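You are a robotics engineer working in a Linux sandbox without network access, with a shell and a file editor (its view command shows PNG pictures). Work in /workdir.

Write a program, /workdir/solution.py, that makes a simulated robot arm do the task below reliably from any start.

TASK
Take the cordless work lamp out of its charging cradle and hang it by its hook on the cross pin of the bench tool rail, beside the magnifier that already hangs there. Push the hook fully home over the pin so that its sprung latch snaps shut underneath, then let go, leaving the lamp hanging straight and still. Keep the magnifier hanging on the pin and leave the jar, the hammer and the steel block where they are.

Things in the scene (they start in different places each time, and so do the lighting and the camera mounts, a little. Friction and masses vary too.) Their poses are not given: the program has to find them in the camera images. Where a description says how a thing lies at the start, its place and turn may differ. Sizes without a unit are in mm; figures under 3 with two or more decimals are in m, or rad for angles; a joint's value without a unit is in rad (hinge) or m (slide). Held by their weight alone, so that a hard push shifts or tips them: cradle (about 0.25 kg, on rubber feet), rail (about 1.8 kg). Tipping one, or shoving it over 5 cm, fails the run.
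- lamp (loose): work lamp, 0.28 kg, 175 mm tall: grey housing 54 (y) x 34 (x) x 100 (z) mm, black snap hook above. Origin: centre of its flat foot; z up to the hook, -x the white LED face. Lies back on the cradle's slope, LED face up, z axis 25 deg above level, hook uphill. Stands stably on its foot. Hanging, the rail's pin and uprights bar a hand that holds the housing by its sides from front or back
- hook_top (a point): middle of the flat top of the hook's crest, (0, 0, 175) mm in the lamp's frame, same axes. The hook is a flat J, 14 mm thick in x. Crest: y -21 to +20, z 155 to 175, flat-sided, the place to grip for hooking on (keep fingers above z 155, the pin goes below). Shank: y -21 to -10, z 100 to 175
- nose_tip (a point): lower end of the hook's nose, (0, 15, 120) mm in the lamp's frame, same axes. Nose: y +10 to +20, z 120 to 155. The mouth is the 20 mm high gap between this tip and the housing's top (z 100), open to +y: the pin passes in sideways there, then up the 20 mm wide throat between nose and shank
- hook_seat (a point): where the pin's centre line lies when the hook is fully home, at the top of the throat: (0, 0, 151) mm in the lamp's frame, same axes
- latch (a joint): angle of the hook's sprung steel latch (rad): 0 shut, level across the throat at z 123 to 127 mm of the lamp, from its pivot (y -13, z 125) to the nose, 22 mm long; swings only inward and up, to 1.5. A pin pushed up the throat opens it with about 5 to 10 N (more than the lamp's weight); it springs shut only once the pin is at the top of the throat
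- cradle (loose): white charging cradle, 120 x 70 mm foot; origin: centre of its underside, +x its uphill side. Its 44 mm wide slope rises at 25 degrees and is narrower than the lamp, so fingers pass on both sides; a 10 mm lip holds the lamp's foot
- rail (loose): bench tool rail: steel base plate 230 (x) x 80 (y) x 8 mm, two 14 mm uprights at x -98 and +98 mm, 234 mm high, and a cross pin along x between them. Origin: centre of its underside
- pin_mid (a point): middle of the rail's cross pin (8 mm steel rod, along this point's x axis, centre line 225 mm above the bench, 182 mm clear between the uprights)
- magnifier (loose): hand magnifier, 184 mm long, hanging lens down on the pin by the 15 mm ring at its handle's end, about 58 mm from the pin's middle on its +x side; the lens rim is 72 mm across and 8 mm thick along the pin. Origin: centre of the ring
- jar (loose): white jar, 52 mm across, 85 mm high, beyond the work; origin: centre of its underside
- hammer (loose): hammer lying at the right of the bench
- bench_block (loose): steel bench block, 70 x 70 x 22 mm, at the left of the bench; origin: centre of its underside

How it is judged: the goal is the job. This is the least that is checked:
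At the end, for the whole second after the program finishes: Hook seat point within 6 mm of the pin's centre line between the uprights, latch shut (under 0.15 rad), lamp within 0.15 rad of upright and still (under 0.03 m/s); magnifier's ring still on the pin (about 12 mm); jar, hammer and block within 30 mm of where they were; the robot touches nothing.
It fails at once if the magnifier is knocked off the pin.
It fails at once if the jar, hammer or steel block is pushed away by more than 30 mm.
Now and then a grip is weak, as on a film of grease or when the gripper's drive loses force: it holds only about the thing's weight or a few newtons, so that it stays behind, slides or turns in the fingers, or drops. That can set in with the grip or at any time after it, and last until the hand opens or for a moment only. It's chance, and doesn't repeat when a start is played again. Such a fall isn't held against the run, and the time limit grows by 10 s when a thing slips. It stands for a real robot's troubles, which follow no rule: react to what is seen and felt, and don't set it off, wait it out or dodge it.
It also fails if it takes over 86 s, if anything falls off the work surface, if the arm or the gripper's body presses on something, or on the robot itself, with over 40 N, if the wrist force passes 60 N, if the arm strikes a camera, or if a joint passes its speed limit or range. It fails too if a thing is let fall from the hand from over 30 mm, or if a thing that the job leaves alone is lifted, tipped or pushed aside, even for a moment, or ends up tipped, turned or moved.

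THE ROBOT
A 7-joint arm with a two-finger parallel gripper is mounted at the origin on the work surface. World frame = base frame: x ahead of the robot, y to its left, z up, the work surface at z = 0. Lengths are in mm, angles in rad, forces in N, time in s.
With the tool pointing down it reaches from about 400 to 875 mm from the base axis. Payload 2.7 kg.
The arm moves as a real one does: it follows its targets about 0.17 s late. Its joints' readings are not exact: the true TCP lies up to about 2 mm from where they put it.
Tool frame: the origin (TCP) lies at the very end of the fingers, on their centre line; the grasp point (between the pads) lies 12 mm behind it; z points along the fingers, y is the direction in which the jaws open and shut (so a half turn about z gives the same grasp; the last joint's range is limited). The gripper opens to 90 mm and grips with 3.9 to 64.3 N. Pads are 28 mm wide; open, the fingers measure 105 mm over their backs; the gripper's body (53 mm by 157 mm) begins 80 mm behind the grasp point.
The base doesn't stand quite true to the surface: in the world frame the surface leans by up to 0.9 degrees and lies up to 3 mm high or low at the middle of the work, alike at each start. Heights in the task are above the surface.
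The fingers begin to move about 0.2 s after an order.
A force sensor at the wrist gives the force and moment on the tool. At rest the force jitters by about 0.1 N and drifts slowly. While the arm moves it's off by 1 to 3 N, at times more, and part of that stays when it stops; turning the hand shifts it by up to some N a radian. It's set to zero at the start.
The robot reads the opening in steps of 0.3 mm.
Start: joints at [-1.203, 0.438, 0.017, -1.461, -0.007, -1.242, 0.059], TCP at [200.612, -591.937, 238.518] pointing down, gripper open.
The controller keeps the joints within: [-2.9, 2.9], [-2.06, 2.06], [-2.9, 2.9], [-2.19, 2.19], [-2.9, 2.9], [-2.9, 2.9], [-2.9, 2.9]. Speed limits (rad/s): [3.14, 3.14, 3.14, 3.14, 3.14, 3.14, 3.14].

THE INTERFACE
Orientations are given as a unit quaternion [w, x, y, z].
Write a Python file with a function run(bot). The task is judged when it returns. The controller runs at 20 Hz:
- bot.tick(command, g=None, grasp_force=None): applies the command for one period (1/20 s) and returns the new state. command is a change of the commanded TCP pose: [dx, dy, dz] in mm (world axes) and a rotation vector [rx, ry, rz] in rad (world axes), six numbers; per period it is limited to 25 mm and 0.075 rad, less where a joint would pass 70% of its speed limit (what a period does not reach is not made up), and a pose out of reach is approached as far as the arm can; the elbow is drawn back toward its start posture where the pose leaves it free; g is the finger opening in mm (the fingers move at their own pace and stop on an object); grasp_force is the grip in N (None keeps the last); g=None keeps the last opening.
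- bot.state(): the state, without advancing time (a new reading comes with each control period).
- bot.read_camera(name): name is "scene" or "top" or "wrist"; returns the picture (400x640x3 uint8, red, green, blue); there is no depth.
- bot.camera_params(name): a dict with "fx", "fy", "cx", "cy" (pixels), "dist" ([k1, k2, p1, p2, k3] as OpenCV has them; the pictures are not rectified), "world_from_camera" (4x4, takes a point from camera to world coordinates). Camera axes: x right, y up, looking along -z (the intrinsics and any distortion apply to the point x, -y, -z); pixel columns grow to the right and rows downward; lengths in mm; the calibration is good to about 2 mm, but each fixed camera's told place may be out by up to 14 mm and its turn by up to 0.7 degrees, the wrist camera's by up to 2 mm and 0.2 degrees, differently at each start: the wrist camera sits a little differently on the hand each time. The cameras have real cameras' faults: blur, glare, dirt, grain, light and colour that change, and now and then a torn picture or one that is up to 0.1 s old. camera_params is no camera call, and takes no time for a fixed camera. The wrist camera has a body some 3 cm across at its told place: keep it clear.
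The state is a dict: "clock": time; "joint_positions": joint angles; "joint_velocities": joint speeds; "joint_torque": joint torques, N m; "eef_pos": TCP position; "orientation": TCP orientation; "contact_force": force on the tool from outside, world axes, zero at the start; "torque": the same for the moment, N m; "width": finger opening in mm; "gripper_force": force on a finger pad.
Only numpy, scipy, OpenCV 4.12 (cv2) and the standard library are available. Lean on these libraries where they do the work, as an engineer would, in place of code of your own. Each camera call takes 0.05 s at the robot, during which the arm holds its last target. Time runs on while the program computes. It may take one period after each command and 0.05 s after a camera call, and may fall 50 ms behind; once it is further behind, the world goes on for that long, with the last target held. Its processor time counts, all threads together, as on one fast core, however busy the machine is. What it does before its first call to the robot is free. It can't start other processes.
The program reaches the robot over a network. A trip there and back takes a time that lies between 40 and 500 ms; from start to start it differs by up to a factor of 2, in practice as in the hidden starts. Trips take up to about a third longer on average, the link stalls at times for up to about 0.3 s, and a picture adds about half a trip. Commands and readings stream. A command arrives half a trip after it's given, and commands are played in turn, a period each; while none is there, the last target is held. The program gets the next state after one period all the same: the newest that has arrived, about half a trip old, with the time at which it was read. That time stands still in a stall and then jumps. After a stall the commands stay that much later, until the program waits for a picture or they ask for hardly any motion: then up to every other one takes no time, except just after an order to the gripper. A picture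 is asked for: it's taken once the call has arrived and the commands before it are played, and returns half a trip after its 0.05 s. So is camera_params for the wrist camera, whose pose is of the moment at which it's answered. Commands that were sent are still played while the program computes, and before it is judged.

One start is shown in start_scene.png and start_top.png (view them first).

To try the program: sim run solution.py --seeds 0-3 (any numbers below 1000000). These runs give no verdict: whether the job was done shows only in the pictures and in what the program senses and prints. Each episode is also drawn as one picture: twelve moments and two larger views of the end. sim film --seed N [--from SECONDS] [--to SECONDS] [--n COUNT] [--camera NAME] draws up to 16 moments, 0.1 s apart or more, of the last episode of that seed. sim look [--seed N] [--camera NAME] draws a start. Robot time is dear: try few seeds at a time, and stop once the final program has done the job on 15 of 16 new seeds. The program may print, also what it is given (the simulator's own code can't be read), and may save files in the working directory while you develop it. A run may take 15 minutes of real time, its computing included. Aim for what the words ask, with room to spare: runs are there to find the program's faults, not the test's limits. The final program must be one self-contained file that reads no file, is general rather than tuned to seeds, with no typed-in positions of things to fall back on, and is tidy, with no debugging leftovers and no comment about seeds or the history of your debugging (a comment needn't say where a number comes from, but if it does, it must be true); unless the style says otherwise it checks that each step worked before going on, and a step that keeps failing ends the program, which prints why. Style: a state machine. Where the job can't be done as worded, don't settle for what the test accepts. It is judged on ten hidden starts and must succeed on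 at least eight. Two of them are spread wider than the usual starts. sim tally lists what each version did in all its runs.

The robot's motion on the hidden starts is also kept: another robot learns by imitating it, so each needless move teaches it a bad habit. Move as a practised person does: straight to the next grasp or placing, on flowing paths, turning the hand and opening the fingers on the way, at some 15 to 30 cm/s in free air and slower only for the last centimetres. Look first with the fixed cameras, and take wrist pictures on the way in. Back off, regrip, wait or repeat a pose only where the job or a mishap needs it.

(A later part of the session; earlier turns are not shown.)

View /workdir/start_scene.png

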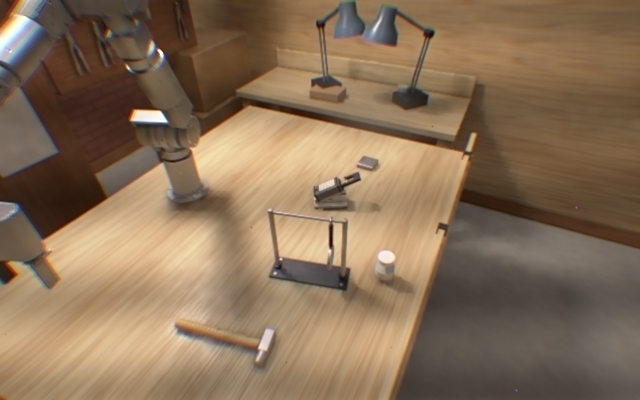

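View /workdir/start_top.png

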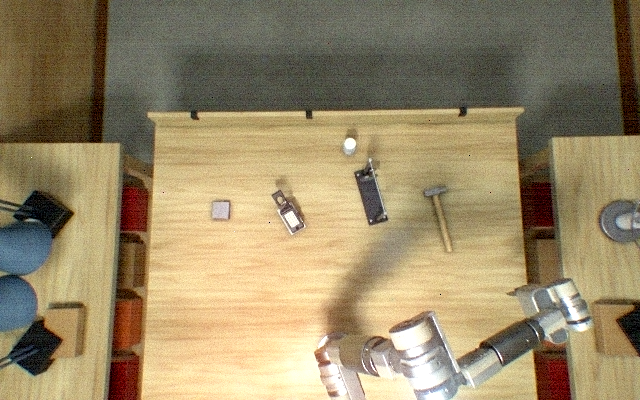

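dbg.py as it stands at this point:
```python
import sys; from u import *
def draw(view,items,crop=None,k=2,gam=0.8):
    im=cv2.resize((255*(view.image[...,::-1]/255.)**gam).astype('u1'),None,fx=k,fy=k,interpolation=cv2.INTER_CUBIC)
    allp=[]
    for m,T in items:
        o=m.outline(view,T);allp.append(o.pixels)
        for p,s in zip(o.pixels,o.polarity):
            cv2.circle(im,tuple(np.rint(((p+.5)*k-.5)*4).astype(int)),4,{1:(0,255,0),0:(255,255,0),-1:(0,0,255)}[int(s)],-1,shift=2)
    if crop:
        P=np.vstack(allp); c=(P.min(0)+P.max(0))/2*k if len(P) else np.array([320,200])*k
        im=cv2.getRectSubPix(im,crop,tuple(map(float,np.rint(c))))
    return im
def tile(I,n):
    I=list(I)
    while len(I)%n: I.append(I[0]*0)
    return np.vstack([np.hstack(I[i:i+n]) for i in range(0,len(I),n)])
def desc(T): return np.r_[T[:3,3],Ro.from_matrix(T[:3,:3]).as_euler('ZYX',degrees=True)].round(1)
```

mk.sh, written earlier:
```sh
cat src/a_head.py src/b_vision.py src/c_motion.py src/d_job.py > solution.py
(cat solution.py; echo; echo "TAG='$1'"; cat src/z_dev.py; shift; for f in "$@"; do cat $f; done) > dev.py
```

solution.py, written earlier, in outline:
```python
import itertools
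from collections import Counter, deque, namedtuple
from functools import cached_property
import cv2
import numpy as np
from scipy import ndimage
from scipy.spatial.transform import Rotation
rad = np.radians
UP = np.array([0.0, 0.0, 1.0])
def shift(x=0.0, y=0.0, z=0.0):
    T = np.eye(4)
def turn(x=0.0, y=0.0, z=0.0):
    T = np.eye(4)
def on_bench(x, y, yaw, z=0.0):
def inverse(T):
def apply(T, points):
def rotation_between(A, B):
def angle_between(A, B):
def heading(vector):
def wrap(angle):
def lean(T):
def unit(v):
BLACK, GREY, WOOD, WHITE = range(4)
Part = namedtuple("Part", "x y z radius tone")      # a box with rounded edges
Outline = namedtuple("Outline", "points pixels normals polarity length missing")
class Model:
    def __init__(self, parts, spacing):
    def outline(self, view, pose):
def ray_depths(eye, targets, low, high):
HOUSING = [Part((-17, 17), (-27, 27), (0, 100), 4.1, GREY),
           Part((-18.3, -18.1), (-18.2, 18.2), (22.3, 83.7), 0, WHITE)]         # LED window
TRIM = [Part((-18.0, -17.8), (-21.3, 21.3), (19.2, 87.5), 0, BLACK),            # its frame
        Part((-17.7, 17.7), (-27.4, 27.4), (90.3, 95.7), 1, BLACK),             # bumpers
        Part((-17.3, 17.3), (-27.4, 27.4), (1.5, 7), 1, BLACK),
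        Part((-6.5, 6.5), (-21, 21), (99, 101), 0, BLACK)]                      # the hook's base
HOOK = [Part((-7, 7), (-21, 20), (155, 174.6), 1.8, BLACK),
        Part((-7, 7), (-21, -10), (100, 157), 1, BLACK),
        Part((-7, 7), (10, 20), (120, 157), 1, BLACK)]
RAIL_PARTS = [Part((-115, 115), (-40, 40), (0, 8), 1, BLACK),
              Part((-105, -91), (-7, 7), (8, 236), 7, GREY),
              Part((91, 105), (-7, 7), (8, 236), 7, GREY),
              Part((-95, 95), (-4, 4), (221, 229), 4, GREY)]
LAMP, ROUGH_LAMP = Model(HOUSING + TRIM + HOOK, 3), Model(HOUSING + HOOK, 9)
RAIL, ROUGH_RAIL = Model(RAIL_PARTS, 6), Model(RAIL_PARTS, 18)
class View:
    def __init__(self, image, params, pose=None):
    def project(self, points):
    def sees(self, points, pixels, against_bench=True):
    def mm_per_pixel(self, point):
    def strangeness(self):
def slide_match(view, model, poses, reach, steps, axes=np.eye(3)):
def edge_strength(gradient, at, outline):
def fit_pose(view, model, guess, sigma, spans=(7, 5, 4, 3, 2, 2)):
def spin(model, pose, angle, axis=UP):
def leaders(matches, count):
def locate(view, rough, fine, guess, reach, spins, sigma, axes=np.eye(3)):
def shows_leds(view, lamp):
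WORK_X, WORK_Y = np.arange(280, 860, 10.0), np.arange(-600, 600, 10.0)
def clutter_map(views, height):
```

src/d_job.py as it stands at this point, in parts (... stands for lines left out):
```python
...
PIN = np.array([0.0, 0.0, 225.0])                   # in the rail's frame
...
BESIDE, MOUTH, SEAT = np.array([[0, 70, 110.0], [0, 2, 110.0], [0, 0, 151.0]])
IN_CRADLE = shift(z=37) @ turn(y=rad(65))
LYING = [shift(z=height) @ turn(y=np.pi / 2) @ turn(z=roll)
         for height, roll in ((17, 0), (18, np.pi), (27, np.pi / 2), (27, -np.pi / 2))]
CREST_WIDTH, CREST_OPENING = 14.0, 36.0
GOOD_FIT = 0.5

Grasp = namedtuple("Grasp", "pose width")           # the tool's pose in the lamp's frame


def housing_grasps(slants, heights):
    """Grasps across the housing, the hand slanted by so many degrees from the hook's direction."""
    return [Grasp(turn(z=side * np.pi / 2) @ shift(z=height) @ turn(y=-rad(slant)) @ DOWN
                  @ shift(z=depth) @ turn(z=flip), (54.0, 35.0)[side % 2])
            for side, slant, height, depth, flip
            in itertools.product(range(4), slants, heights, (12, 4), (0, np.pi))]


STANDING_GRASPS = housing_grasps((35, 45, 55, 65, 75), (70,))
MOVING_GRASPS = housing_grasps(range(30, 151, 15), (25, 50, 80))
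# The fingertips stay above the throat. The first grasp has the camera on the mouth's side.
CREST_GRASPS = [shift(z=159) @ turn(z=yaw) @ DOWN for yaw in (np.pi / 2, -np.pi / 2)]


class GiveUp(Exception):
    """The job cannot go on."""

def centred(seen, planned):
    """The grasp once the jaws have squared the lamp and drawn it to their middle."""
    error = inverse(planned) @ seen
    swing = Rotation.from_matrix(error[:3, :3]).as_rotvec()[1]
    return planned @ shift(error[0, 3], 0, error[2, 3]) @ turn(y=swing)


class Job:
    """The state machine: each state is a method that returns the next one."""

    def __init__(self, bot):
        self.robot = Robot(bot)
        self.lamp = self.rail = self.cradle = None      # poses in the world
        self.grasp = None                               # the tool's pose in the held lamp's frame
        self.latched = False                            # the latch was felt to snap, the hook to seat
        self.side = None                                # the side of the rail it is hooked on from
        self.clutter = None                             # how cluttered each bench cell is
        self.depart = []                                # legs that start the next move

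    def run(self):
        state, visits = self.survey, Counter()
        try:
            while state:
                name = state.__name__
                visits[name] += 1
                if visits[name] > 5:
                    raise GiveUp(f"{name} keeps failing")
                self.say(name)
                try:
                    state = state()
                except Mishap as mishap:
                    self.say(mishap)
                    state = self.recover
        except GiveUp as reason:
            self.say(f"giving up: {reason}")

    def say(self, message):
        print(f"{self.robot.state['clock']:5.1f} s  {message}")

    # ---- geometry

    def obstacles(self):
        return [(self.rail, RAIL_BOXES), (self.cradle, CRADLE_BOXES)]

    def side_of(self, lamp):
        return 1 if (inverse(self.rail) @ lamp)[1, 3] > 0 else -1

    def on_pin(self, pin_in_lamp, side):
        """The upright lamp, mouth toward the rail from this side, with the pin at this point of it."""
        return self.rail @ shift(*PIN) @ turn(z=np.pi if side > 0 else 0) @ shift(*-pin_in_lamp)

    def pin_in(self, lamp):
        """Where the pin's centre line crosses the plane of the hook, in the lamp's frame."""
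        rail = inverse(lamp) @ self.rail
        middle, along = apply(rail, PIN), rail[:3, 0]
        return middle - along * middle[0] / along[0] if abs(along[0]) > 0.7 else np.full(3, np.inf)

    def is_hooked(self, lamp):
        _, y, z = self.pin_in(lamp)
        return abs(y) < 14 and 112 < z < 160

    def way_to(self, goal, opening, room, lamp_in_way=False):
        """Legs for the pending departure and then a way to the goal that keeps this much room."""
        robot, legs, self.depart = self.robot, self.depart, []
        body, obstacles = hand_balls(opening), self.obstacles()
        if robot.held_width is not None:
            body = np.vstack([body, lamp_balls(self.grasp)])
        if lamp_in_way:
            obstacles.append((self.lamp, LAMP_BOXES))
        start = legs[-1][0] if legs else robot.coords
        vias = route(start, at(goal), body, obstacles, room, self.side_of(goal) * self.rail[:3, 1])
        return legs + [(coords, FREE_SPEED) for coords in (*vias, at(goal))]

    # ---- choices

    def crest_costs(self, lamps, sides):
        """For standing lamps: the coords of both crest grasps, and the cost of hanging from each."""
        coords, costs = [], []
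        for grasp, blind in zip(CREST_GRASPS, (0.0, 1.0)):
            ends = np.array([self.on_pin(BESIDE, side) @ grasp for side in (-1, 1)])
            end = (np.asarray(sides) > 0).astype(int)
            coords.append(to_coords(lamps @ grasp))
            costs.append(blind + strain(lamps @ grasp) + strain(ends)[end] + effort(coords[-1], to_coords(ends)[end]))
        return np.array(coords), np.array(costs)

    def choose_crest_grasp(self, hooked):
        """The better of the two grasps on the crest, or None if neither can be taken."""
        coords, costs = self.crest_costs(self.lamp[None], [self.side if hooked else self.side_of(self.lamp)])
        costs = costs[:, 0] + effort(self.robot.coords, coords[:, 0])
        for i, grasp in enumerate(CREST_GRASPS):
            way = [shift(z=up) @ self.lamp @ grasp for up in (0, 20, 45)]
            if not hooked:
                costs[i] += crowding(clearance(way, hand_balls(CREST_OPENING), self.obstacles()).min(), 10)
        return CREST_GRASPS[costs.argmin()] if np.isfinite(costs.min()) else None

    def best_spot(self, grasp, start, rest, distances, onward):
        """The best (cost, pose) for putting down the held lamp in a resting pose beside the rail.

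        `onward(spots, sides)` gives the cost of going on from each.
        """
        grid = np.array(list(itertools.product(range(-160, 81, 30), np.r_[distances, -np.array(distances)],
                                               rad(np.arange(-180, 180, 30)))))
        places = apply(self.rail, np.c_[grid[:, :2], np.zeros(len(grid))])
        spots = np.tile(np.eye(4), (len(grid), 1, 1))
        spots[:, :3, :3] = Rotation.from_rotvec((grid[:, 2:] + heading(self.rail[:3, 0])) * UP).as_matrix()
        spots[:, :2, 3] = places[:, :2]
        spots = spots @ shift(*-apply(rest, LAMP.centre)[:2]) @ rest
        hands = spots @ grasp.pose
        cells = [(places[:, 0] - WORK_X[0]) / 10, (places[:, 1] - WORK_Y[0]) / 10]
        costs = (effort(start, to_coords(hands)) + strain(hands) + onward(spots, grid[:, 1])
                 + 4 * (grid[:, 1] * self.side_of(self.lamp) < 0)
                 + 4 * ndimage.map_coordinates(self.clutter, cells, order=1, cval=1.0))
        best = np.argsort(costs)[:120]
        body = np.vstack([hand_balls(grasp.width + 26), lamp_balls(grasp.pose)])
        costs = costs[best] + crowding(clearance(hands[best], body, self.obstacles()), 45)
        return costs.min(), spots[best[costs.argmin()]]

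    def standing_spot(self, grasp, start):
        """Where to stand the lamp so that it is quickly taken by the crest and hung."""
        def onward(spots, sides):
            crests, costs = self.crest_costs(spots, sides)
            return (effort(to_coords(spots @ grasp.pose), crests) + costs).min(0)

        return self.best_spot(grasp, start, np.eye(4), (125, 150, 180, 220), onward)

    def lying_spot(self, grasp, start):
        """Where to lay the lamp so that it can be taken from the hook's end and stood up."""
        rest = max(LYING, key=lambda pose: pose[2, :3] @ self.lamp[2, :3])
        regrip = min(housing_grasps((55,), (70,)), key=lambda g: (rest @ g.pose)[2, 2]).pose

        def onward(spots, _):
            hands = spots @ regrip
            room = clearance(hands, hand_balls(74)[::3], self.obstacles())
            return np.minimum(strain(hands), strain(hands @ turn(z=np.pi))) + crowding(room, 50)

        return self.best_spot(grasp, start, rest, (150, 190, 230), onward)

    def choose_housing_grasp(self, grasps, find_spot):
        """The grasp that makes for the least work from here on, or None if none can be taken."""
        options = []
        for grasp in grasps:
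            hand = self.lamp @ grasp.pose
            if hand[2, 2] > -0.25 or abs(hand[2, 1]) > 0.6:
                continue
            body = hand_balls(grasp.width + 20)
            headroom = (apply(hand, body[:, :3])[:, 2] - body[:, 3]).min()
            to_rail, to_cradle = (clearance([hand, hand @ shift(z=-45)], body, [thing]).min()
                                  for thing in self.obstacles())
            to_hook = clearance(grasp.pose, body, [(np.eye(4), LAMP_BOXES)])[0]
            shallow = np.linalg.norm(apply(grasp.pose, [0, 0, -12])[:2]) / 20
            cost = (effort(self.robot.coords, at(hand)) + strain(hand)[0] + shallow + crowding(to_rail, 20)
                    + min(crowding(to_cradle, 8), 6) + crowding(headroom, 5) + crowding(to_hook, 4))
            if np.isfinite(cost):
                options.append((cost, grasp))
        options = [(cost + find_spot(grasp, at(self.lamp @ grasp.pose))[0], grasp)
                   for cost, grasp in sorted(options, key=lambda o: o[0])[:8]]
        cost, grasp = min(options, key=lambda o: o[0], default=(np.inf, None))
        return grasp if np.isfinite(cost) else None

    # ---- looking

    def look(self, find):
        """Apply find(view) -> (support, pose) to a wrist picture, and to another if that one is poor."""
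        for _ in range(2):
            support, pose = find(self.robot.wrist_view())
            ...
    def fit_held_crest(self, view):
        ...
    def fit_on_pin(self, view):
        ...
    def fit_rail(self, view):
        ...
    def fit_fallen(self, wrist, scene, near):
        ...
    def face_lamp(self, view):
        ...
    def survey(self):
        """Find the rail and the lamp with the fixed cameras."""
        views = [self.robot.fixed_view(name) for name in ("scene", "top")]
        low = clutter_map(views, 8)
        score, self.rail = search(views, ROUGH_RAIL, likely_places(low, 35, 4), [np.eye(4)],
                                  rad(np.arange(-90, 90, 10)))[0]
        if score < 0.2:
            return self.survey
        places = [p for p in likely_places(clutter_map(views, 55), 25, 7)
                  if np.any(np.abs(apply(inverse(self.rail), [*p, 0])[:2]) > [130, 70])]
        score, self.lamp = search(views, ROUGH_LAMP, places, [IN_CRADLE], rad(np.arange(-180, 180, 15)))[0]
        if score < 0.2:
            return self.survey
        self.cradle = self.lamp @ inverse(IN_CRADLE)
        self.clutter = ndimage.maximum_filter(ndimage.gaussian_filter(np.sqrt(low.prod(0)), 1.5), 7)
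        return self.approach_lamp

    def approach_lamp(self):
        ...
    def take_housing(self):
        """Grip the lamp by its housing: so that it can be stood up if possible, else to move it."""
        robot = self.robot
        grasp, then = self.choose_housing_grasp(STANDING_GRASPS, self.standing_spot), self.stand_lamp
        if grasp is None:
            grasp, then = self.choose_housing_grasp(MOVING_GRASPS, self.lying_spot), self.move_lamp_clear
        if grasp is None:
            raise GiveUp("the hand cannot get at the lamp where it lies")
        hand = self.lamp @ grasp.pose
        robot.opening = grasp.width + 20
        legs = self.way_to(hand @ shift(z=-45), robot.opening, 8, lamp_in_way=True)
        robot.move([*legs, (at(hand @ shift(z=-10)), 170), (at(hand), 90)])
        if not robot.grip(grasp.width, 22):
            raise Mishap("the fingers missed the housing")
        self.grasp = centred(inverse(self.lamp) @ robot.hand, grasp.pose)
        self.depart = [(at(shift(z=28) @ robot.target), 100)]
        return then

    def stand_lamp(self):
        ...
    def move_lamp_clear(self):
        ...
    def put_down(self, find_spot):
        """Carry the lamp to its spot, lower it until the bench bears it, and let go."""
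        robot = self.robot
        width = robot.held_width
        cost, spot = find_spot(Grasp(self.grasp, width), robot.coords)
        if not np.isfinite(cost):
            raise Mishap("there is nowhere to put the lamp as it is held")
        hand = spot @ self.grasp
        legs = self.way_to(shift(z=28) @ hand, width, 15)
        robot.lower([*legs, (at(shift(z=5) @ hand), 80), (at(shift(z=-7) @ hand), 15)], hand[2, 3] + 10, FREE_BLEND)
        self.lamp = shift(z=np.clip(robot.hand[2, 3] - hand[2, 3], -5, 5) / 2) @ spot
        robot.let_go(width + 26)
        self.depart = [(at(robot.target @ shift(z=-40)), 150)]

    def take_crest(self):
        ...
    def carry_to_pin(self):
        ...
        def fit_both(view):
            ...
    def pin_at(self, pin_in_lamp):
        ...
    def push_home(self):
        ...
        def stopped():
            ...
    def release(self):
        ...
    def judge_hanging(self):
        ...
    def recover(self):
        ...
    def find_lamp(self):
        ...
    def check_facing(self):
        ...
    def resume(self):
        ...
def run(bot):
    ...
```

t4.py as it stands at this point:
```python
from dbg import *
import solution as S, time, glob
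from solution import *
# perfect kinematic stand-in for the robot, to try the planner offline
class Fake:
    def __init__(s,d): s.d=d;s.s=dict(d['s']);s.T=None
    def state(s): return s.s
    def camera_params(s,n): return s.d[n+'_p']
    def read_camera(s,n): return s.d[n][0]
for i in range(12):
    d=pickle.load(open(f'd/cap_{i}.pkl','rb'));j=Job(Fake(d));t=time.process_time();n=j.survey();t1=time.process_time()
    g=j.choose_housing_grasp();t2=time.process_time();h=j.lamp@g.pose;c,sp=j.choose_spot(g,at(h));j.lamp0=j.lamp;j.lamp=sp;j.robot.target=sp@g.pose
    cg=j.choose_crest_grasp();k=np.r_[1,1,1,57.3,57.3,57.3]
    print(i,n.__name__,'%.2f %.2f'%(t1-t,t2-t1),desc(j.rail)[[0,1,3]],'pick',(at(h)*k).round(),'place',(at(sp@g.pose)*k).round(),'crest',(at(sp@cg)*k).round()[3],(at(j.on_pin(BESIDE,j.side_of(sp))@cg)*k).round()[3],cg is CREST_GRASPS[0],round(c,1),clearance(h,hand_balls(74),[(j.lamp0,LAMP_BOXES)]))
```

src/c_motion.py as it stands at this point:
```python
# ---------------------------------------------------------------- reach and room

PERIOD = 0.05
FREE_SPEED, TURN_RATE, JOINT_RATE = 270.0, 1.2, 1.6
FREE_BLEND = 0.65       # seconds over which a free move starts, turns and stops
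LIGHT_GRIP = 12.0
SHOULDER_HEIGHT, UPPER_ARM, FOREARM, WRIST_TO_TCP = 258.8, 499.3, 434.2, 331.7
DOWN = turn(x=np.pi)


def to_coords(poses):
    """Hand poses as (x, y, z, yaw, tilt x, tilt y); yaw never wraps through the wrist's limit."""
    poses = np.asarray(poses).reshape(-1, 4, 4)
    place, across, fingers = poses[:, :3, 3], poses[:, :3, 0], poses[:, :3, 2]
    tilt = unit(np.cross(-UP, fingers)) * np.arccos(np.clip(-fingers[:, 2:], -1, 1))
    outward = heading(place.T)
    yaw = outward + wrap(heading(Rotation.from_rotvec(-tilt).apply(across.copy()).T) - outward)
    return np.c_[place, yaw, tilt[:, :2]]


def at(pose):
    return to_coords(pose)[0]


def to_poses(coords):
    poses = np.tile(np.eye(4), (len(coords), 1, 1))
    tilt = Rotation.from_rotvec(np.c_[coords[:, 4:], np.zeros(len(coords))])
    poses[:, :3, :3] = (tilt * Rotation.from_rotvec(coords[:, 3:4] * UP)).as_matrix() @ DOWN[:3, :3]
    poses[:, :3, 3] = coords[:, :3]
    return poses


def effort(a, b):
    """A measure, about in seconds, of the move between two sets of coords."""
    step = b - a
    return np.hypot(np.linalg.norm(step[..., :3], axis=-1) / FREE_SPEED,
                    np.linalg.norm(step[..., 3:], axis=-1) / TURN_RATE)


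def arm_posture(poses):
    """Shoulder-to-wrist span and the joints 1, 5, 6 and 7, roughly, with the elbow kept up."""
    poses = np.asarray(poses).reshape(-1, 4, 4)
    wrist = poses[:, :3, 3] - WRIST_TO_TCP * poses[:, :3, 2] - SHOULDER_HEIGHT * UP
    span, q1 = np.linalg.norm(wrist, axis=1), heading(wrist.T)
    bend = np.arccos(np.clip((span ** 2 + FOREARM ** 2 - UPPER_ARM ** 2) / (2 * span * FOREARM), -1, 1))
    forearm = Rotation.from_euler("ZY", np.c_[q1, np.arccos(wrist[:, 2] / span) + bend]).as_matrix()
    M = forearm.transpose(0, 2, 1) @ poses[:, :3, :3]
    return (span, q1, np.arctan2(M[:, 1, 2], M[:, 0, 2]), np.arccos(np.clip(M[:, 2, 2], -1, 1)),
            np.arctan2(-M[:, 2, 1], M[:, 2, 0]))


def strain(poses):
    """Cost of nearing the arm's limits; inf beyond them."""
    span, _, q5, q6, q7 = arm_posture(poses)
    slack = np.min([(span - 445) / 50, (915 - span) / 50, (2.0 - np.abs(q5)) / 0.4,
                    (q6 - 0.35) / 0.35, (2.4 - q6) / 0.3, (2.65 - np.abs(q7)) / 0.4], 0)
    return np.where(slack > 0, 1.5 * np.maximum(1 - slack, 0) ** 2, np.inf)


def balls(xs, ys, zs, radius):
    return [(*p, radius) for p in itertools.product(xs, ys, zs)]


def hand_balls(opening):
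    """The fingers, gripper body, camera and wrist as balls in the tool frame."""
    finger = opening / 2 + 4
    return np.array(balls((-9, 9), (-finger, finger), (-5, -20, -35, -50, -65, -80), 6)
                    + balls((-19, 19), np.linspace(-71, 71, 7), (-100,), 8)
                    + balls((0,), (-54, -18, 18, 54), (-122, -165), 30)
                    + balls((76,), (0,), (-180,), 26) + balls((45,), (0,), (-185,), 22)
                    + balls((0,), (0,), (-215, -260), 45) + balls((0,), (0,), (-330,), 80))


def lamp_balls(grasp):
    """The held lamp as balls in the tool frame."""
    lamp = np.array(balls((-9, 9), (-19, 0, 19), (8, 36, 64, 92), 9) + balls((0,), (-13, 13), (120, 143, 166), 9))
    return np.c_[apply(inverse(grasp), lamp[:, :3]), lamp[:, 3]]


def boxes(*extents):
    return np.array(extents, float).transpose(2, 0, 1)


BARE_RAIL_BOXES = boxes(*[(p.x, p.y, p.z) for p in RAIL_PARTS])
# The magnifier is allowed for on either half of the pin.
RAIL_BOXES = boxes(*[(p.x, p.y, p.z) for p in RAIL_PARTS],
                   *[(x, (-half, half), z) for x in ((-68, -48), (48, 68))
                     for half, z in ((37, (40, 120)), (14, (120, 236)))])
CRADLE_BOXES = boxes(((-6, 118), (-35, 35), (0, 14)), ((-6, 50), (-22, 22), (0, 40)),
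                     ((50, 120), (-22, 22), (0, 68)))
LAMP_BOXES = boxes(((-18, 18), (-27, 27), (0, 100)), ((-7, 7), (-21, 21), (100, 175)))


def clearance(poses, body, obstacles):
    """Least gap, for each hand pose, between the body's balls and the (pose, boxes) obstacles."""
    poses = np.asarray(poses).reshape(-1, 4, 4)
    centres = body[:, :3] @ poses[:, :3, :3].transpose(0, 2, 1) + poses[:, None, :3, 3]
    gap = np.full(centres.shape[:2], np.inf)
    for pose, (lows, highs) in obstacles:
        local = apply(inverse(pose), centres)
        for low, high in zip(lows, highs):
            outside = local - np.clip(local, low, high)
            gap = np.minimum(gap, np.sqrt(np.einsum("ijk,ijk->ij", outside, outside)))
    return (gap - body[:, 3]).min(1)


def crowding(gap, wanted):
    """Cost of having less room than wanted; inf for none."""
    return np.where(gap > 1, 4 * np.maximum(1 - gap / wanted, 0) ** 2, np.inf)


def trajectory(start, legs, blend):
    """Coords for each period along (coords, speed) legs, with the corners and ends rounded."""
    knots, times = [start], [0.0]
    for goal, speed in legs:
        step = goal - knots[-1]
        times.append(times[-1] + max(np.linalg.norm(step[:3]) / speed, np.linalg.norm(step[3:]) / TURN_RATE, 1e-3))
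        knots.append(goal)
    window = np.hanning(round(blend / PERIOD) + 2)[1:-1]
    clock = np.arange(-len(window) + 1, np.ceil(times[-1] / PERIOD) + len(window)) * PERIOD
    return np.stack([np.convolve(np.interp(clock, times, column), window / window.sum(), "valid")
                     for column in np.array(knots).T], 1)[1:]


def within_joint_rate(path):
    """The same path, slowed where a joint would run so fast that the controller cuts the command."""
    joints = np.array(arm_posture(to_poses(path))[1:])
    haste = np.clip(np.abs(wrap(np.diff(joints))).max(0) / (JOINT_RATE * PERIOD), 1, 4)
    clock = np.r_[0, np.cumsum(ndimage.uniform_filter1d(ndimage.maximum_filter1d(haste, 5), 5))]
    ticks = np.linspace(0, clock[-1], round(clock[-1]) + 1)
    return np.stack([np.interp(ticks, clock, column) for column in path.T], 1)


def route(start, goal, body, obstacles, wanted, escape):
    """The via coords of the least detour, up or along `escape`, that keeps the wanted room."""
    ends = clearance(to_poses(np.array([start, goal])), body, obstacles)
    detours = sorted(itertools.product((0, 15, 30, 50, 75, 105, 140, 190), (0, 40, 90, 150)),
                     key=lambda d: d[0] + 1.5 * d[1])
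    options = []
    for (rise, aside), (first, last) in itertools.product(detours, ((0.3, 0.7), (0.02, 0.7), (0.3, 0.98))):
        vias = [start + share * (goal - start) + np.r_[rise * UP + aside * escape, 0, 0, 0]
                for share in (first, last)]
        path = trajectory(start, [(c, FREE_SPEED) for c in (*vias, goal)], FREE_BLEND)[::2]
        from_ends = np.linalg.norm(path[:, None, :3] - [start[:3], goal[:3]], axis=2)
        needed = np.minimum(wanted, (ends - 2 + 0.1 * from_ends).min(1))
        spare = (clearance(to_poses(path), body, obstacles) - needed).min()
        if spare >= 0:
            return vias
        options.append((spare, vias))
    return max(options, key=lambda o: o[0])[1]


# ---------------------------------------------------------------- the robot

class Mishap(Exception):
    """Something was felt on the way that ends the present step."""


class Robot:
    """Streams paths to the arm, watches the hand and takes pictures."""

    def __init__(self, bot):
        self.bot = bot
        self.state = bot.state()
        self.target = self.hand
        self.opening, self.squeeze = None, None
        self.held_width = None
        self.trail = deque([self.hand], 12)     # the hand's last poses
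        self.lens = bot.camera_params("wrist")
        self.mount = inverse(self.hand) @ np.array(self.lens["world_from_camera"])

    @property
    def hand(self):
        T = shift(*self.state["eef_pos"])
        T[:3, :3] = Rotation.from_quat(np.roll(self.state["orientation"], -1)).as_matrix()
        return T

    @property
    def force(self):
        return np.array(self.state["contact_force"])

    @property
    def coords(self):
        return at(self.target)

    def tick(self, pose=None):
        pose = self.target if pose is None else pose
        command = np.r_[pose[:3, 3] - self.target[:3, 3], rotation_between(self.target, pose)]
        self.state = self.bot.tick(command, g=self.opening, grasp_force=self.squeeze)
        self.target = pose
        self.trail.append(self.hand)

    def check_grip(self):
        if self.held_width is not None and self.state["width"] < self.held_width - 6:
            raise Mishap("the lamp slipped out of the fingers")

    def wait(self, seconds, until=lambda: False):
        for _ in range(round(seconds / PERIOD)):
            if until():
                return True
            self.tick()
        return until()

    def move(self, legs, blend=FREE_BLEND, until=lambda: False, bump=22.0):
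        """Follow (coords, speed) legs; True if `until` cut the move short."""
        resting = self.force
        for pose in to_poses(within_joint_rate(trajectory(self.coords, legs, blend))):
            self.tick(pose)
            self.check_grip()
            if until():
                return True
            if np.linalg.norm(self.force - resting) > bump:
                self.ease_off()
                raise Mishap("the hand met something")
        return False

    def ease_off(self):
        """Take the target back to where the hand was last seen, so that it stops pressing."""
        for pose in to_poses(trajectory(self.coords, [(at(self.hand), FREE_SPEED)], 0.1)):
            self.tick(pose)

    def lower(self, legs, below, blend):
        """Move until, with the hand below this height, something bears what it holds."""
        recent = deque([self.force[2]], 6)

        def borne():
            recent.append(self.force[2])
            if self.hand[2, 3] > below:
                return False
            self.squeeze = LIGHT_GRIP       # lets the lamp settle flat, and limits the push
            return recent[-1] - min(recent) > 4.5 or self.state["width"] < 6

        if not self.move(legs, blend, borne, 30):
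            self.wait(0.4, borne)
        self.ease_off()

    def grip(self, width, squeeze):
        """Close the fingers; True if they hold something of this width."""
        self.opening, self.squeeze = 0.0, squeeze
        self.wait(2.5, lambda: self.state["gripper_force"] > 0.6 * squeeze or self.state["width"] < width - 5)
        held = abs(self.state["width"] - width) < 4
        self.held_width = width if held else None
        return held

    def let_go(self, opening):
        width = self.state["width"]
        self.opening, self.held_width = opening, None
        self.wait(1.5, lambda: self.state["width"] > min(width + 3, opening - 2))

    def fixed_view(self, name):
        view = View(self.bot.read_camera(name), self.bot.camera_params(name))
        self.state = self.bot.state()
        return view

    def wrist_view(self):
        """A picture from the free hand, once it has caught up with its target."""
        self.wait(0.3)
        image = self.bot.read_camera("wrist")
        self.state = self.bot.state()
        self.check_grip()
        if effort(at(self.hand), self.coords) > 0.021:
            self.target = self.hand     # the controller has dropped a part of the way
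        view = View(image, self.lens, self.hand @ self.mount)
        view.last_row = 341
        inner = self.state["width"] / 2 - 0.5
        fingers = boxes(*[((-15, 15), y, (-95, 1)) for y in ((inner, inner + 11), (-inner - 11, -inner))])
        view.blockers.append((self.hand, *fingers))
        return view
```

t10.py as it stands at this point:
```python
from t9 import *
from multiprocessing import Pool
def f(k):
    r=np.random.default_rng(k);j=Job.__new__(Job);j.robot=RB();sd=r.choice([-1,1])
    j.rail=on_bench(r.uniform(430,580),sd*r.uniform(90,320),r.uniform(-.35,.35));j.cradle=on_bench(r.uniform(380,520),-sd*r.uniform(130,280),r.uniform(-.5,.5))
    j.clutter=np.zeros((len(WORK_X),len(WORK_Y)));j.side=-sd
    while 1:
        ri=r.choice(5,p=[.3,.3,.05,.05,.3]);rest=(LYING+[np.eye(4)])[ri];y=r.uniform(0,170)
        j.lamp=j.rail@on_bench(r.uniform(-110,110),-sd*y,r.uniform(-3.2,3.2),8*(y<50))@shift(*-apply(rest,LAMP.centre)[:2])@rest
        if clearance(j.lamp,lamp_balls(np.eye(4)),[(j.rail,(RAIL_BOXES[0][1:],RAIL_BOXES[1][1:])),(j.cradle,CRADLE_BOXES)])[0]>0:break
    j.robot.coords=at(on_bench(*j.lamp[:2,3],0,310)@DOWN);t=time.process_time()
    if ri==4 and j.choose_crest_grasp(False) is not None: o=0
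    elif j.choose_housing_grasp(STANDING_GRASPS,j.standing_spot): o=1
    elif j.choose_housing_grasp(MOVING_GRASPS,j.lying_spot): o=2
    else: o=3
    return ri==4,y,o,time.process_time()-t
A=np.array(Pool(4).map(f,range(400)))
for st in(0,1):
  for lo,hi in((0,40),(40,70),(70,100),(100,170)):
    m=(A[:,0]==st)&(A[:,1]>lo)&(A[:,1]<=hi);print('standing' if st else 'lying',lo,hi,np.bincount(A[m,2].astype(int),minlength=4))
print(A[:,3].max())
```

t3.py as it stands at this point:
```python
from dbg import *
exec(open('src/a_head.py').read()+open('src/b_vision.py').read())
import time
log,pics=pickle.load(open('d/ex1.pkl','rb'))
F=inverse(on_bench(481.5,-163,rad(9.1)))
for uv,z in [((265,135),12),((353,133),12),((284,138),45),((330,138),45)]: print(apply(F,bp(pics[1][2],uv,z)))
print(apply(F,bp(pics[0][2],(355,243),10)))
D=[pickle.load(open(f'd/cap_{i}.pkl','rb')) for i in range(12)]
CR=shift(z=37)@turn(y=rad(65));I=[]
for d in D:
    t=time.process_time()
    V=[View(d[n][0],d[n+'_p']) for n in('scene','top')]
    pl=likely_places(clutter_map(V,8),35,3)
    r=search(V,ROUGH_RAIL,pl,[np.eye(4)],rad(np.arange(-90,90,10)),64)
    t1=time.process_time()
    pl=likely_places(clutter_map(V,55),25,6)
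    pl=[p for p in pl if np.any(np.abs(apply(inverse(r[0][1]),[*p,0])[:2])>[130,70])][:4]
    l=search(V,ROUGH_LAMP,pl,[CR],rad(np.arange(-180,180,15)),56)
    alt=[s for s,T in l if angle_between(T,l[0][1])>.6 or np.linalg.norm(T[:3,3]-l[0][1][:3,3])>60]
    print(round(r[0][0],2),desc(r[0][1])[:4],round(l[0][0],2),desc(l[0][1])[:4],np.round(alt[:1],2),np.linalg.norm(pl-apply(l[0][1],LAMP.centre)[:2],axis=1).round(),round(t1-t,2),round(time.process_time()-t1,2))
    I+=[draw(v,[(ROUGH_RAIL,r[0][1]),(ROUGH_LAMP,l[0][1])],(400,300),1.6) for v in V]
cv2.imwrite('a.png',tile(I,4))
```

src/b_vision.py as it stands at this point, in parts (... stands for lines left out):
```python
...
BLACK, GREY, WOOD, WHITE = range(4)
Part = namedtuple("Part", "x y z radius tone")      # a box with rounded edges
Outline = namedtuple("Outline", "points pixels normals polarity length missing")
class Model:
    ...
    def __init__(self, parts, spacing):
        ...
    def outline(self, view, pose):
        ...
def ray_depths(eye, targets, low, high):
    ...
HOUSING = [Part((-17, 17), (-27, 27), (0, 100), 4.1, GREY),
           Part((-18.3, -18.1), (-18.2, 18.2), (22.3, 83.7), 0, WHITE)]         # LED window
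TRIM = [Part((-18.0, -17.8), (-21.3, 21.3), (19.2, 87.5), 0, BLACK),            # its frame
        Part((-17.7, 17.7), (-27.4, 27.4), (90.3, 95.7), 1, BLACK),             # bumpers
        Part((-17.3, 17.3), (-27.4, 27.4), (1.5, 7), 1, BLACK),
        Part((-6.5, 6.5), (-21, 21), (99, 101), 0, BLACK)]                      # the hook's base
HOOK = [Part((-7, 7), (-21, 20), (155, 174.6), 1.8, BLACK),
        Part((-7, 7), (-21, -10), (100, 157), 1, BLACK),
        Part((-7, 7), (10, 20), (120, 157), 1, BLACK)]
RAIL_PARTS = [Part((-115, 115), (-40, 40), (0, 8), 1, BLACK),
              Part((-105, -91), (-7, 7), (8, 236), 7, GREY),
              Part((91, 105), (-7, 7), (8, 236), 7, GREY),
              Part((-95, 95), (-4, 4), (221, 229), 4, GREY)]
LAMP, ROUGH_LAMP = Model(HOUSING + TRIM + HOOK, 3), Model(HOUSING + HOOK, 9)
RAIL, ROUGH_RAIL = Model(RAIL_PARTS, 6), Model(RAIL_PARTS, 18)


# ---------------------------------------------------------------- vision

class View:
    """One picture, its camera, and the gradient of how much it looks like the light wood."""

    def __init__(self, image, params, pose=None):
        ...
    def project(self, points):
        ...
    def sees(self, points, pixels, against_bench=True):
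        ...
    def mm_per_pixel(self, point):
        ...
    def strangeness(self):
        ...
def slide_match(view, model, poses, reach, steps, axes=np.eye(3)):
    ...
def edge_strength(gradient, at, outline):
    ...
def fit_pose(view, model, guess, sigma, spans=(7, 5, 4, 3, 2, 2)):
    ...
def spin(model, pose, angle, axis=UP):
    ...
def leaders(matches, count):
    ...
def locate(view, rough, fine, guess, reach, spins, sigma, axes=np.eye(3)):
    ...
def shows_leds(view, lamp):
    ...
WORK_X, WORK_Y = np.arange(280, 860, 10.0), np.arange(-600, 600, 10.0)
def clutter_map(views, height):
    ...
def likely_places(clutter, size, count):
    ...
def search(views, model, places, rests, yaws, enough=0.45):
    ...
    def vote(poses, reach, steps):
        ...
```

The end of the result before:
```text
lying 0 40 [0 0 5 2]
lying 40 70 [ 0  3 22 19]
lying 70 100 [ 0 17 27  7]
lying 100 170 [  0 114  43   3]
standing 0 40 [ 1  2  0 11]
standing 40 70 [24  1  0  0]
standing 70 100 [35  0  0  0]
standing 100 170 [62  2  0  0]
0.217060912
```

```bash
cd /workdir; python3 - <<'E'
s=open('src/d_job.py').read()
a=s.index('Grasp = namedtuple');b=s.index('# The fingertips stay')
s=s[:a]+'''# The tool's pose in the lamp's frame before the jaws close, and after they have squared the lamp.
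Grasp = namedtuple("Grasp", "entry pose width cost")


def side_grasps(widths, heights, slants):
    """Grasps across the lamp, the hand slanted by so many degrees from the hook's direction."""
    grasps = []
    for (side, width), height, slant, depth, flip, skew in itertools.product(
            widths.items(), heights, slants, (12, 4), (0, np.pi), (0, -15, 15)):
        pose = shift(z=height) @ turn(y=-rad(slant)) @ DOWN @ shift(z=depth) @ turn(z=flip)
        grasps.append(Grasp(turn(z=rad(side + skew)) @ pose, turn(z=rad(side)) @ pose, width,
                            0.4 * (depth < 12) + 2.0 * (skew != 0) + 1.0 * (height > 100)))
    return grasps


HOUSING_WIDTHS, HOOK_WIDTHS = {0: 54.0, 90: 35.0, 180: 54.0, 270: 35.0}, {0: 41.0, 180: 41.0}
STANDING_GRASPS = side_grasps(HOUSING_WIDTHS, [70], range(35, 76, 10))
MOVING_GRASPS = (side_grasps(HOUSING_WIDTHS, [25, 50, 80], range(30, 151, 15))
                 + side_grasps(HOOK_WIDTHS, [155], range(45, 136, 15)))
'''+s[b:]
a=s.index('    def choose_housing_grasp');b=s.index('    # ---- looking')
s=s[:a]+'''    def choose_side_grasp(self, grasps, find_spot):
        """The grasp that makes for the least work from here on, or None if none can be taken."""
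        entries = np.array([grasp.entry for grasp in grasps])
        hands = self.lamp @ entries
        costs = effort(self.robot.coords, to_coords(hands)) + strain(hands) + [grasp.cost for grasp in grasps]
        costs[(hands[:, 2, 2] > -0.25) | (np.abs(hands[:, 2, 1]) > 0.6)] = np.inf
        for width in {grasp.width for grasp in grasps}:
            some = np.isfinite(costs) & [grasp.width == width for grasp in grasps]
            body = hand_balls(width + 20)
            to_rail, to_cradle = (np.minimum(clearance(hands[some], body, [thing]),
                                             clearance(hands[some] @ shift(z=-45), body, [thing]))
                                  for thing in self.obstacles())
            costs[some] += (crowding(to_rail, 20) + np.minimum(crowding(to_cradle, 8), 6)
                            + crowding(clearance(hands[some], body, [(np.eye(4), BENCH_BOXES)]), 5)
                            + crowding(clearance(entries[some], body[body[:, 2] < -90], [(np.eye(4), LAMP_BOXES)]), 4))
        options = [(costs[i] + find_spot(grasps[i].pose, grasps[i].width, at(hands[i]))[0], grasps[i])
                   for i in np.argsort(costs)[:6] if np.isfinite(costs[i])]
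        cost, grasp = min(options, key=lambda o: o[0], default=(np.inf, None))
        return grasp if np.isfinite(cost) else None

'''+s[b:]
s=s.replace('choose_housing_grasp','choose_side_grasp')
a=s.index('    def best_spot');b=s.index('    def choose_side_grasp')
t=s[a:b].replace('grasp, start','grasp, width, start').replace('grasp.pose','grasp').replace('grasp.width','width')
t=t.replace("regrip = min(housing_grasps((55,), (70,)), key=lambda g: (rest @ g.pose)[2, 2]).pose","regrip = min((g.pose for g in side_grasps(HOUSING_WIDTHS, [70], [55])), key=lambda g: (rest @ g)[2, 2])")
s=s[:a]+t+s[b:]
s=s.replace("find_spot(Grasp(self.grasp, width), robot.coords)","find_spot(self.grasp, width, robot.coords)")
s=s.replace("        hand = self.lamp @ grasp.pose\n        robot.opening","        hand = self.lamp @ grasp.entry\n        robot.opening")
s=s.replace("robot.grip(grasp.width, 22)","robot.grip(grasp.width, 22 if grasp.pose[2, 3] < 100 else 55)")
s=s.replace("(self.rail, RAIL_BOXES), (self.cradle","(self.rail @ self.rail_flip, RAIL_BOXES), (self.cradle")
s=s.replace("        self.grasp = None   ","        self.rail_flip = None                           # turns the rail's +x to the magnifier's side\n        self.grasp = None   ")
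s=s.replace("""        places = [p for p in likely_places(clutter_map(views, 55)""","""        flips = [np.eye(4), turn(z=np.pi)]
        scores = [s for s, _ in slide_match(views[0], RAIL_WITH_MAGNIFIER, [self.rail @ f for f in flips], 30, 12)]
        self.rail_flip = flips[np.argmax(scores)]
        places = [p for p in likely_places(clutter_map(views, 55)""")
open('src/d_job.py','w').write(s)
s=open('src/c_motion.py').read()
a=s.index('BARE_RAIL_BOXES');b=s.index('CRADLE_BOXES')
s=s[:a]+'''BENCH_BOXES = boxes(((-2000, 2000), (-2000, 2000), (-500, 0)))
BARE_RAIL_BOXES = boxes(*[(p.x, p.y, p.z) for p in RAIL_PARTS])
RAIL_BOXES = boxes(*[(p.x, p.y, p.z) for p in RAIL_PARTS],
                   ((48, 68), (-37, 37), (40, 120)), ((48, 68), (-14, 14), (120, 236)))     # the magnifier
'''+s[b:]
open('src/c_motion.py','w').write(s)
s=open('src/b_vision.py').read()
s=s.replace("Model(RAIL_PARTS, 18)\n","Model(RAIL_PARTS, 18)\nRAIL_WITH_MAGNIFIER = Model(RAIL_PARTS + [Part((52, 64), (-6, 6), (120, 208), 6, BLACK)], 10)\n")
open('src/b_vision.py','w').write(s)
s=open('t10.py').read()
s=s.replace('choose_housing_grasp','choose_side_grasp').replace("j.side=-sd","j.side=-sd;j.rail_flip=np.eye(4)")
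s=s.replace("on_bench(r.uniform(-110,110),-sd*y,r.uniform(-3.2,3.2),8*(y<50))@shift(*-apply(rest,LAMP.centre)[:2])@rest","on_bench(r.normal()*25,-sd*y,r.choice([0,np.pi])+r.normal()*.4+(ri in(2,3))*np.pi/2,8*(y<50))@shift(17*(ri<4))@rest")
open('t10.py','w').write(s)
E
sh mk.sh x; OMP_NUM_THREADS=1 python3 t10.py; cat > t4.py <<'E'
from dbg import *
import time
from solution import *
class Fake:
    def __init__(s,d): s.d=d;s.s=dict(d['s'])
    def state(s): return s.s
    def camera_params(s,n): return s.d[n+'_p']
    def read_camera(s,n): return s.d[n][0]
for i in range(12):
    d=pickle.load(open(f'd/cap_{i}.pkl','rb'));j=Job(Fake(d));t=time.process_time();n=j.survey();t1=time.process_time()
    sc=[s for s,_ in slide_match(View(d['scene'][0],d['scene_p']),RAIL_WITH_MAGNIFIER,[j.rail,j.rail@turn(z=np.pi)],30,12)]
    t1b=time.process_time();g=j.choose_side_grasp(STANDING_GRASPS,j.standing_spot);t2=time.process_time();h=j.lamp@g.pose;c,sp=j.standing_spot(g.pose,g.width,at(h));j.lamp=sp;j.robot.target=sp@g.pose
    cg=j.choose_crest_grasp(False);k=np.r_[1,1,1,57.3,57.3,57.3]
    print(i,np.round(sc,2),'%.2f %.2f'%(t1-t,t2-t1b),'pick',(at(h)*k).round(),g.cost,'place',(at(sp@g.pose)*k).round(),'crest',(at(sp@cg)*k).round()[3],(at(j.on_pin(BESIDE,j.side_of(sp))@cg)*k).round()[3],cg is CREST_GRASPS[0],round(c,1))
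E
python3 t4.py
```

```text
lying 0 40 [ 0 20 13  1]
lying 40 70 [ 0 20 24  2]
lying 70 100 [ 0 18 27  1]
lying 100 170 [ 0 50 79  0]
standing 0 40 [12 23  2  3]
standing 40 70 [31  0  0  0]
standing 70 100 [28  0  0  0]
standing 100 170 [46  0  0  0]
0.16924956700000002
0 [0.6  0.56] 0.32 0.07 pick [ 536. -150.   55.   10.   -3.   20.] 0.0 place [643.  84.  62.  40.  29. -34.] crest 130.0 100.0 True 4.2
1 [0.7  0.63] 0.32 0.07 pick [414. 235.  56.  30. -15.  26.] 0.0 place [529. -26.  60. -73. -34. -10.] crest 17.0 -103.0 True 5.3
2 [0.69 0.62] 0.31 0.06 pick [ 550. -257.   56.  -15.    8.   29.] 0.0 place [549. 109.  60. -47. -25. -24.] crest 43.0 73.0 True 4.0
3 [0.57 0.52] 0.31 0.07 pick [ 583. -111.   56.   -5.    3.   30.] 0.0 place [506.  77.  60. -73. -34. -10.] crest 17.0 77.0 True 4.3
4 [0.59 0.53] 0.68 0.07 pick [430. 251.  56.  35. -17.  25.] 0.0 place [526.  96.  60. -63. -31. -16.] crest 27.0 -93.0 True 5.0
5 [0.58 0.51] 0.32 0.07 pick [462. 124.  56. -10.   5.  30.] 0.0 place [567. -16.  60. -80. -34.  -6.] crest 10.0 -110.0 True 4.7
6 [0.73 0.67] 0.31 0.07 pick [465. 141.  56. -35.  17.  25.] 0.0 place [ 591. -109.   60. -107.  -34.   10.] crest -17.0 -77.0 True 4.2
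7 [0.56 0.52] 0.32 0.07 pick [ 489. -263.   56.   10.   -5.   30.] 0.0 place [586.  50.  60. -37. -21. -28.] crest 53.0 83.0 True 4.2
8 [0.52 0.47] 0.32 0.07 pick [ 439. -225.   56.  -15.    8.   29.] 0.0 place [563. -44.  60. -67. -32. -14.] crest 23.0 83.0 True 4.1
9 [0.68 0.61] 0.31 0.07 pick [ 499. -148.   56.   -5.    3.   30.] 0.0 place [594.  -6.  60.  43.  24. -25.] crest 133.0 103.0 True 3.8
10 [0.63 0.59] 0.31 0.07 pick [479. 172.  56. -15.   8.  29.] 0.0 place [520. -22.  60. -73. -34. -10.] crest 17.0 -73.0 True 4.3
11 [0.56 0.49] 0.88 0.07 pick [ 442. -339.   56.  -10.    5.   30.] 0.0 place [508. -80.  60. -73. -34. -10.] crest 17.0 77.0 True 4.7
```

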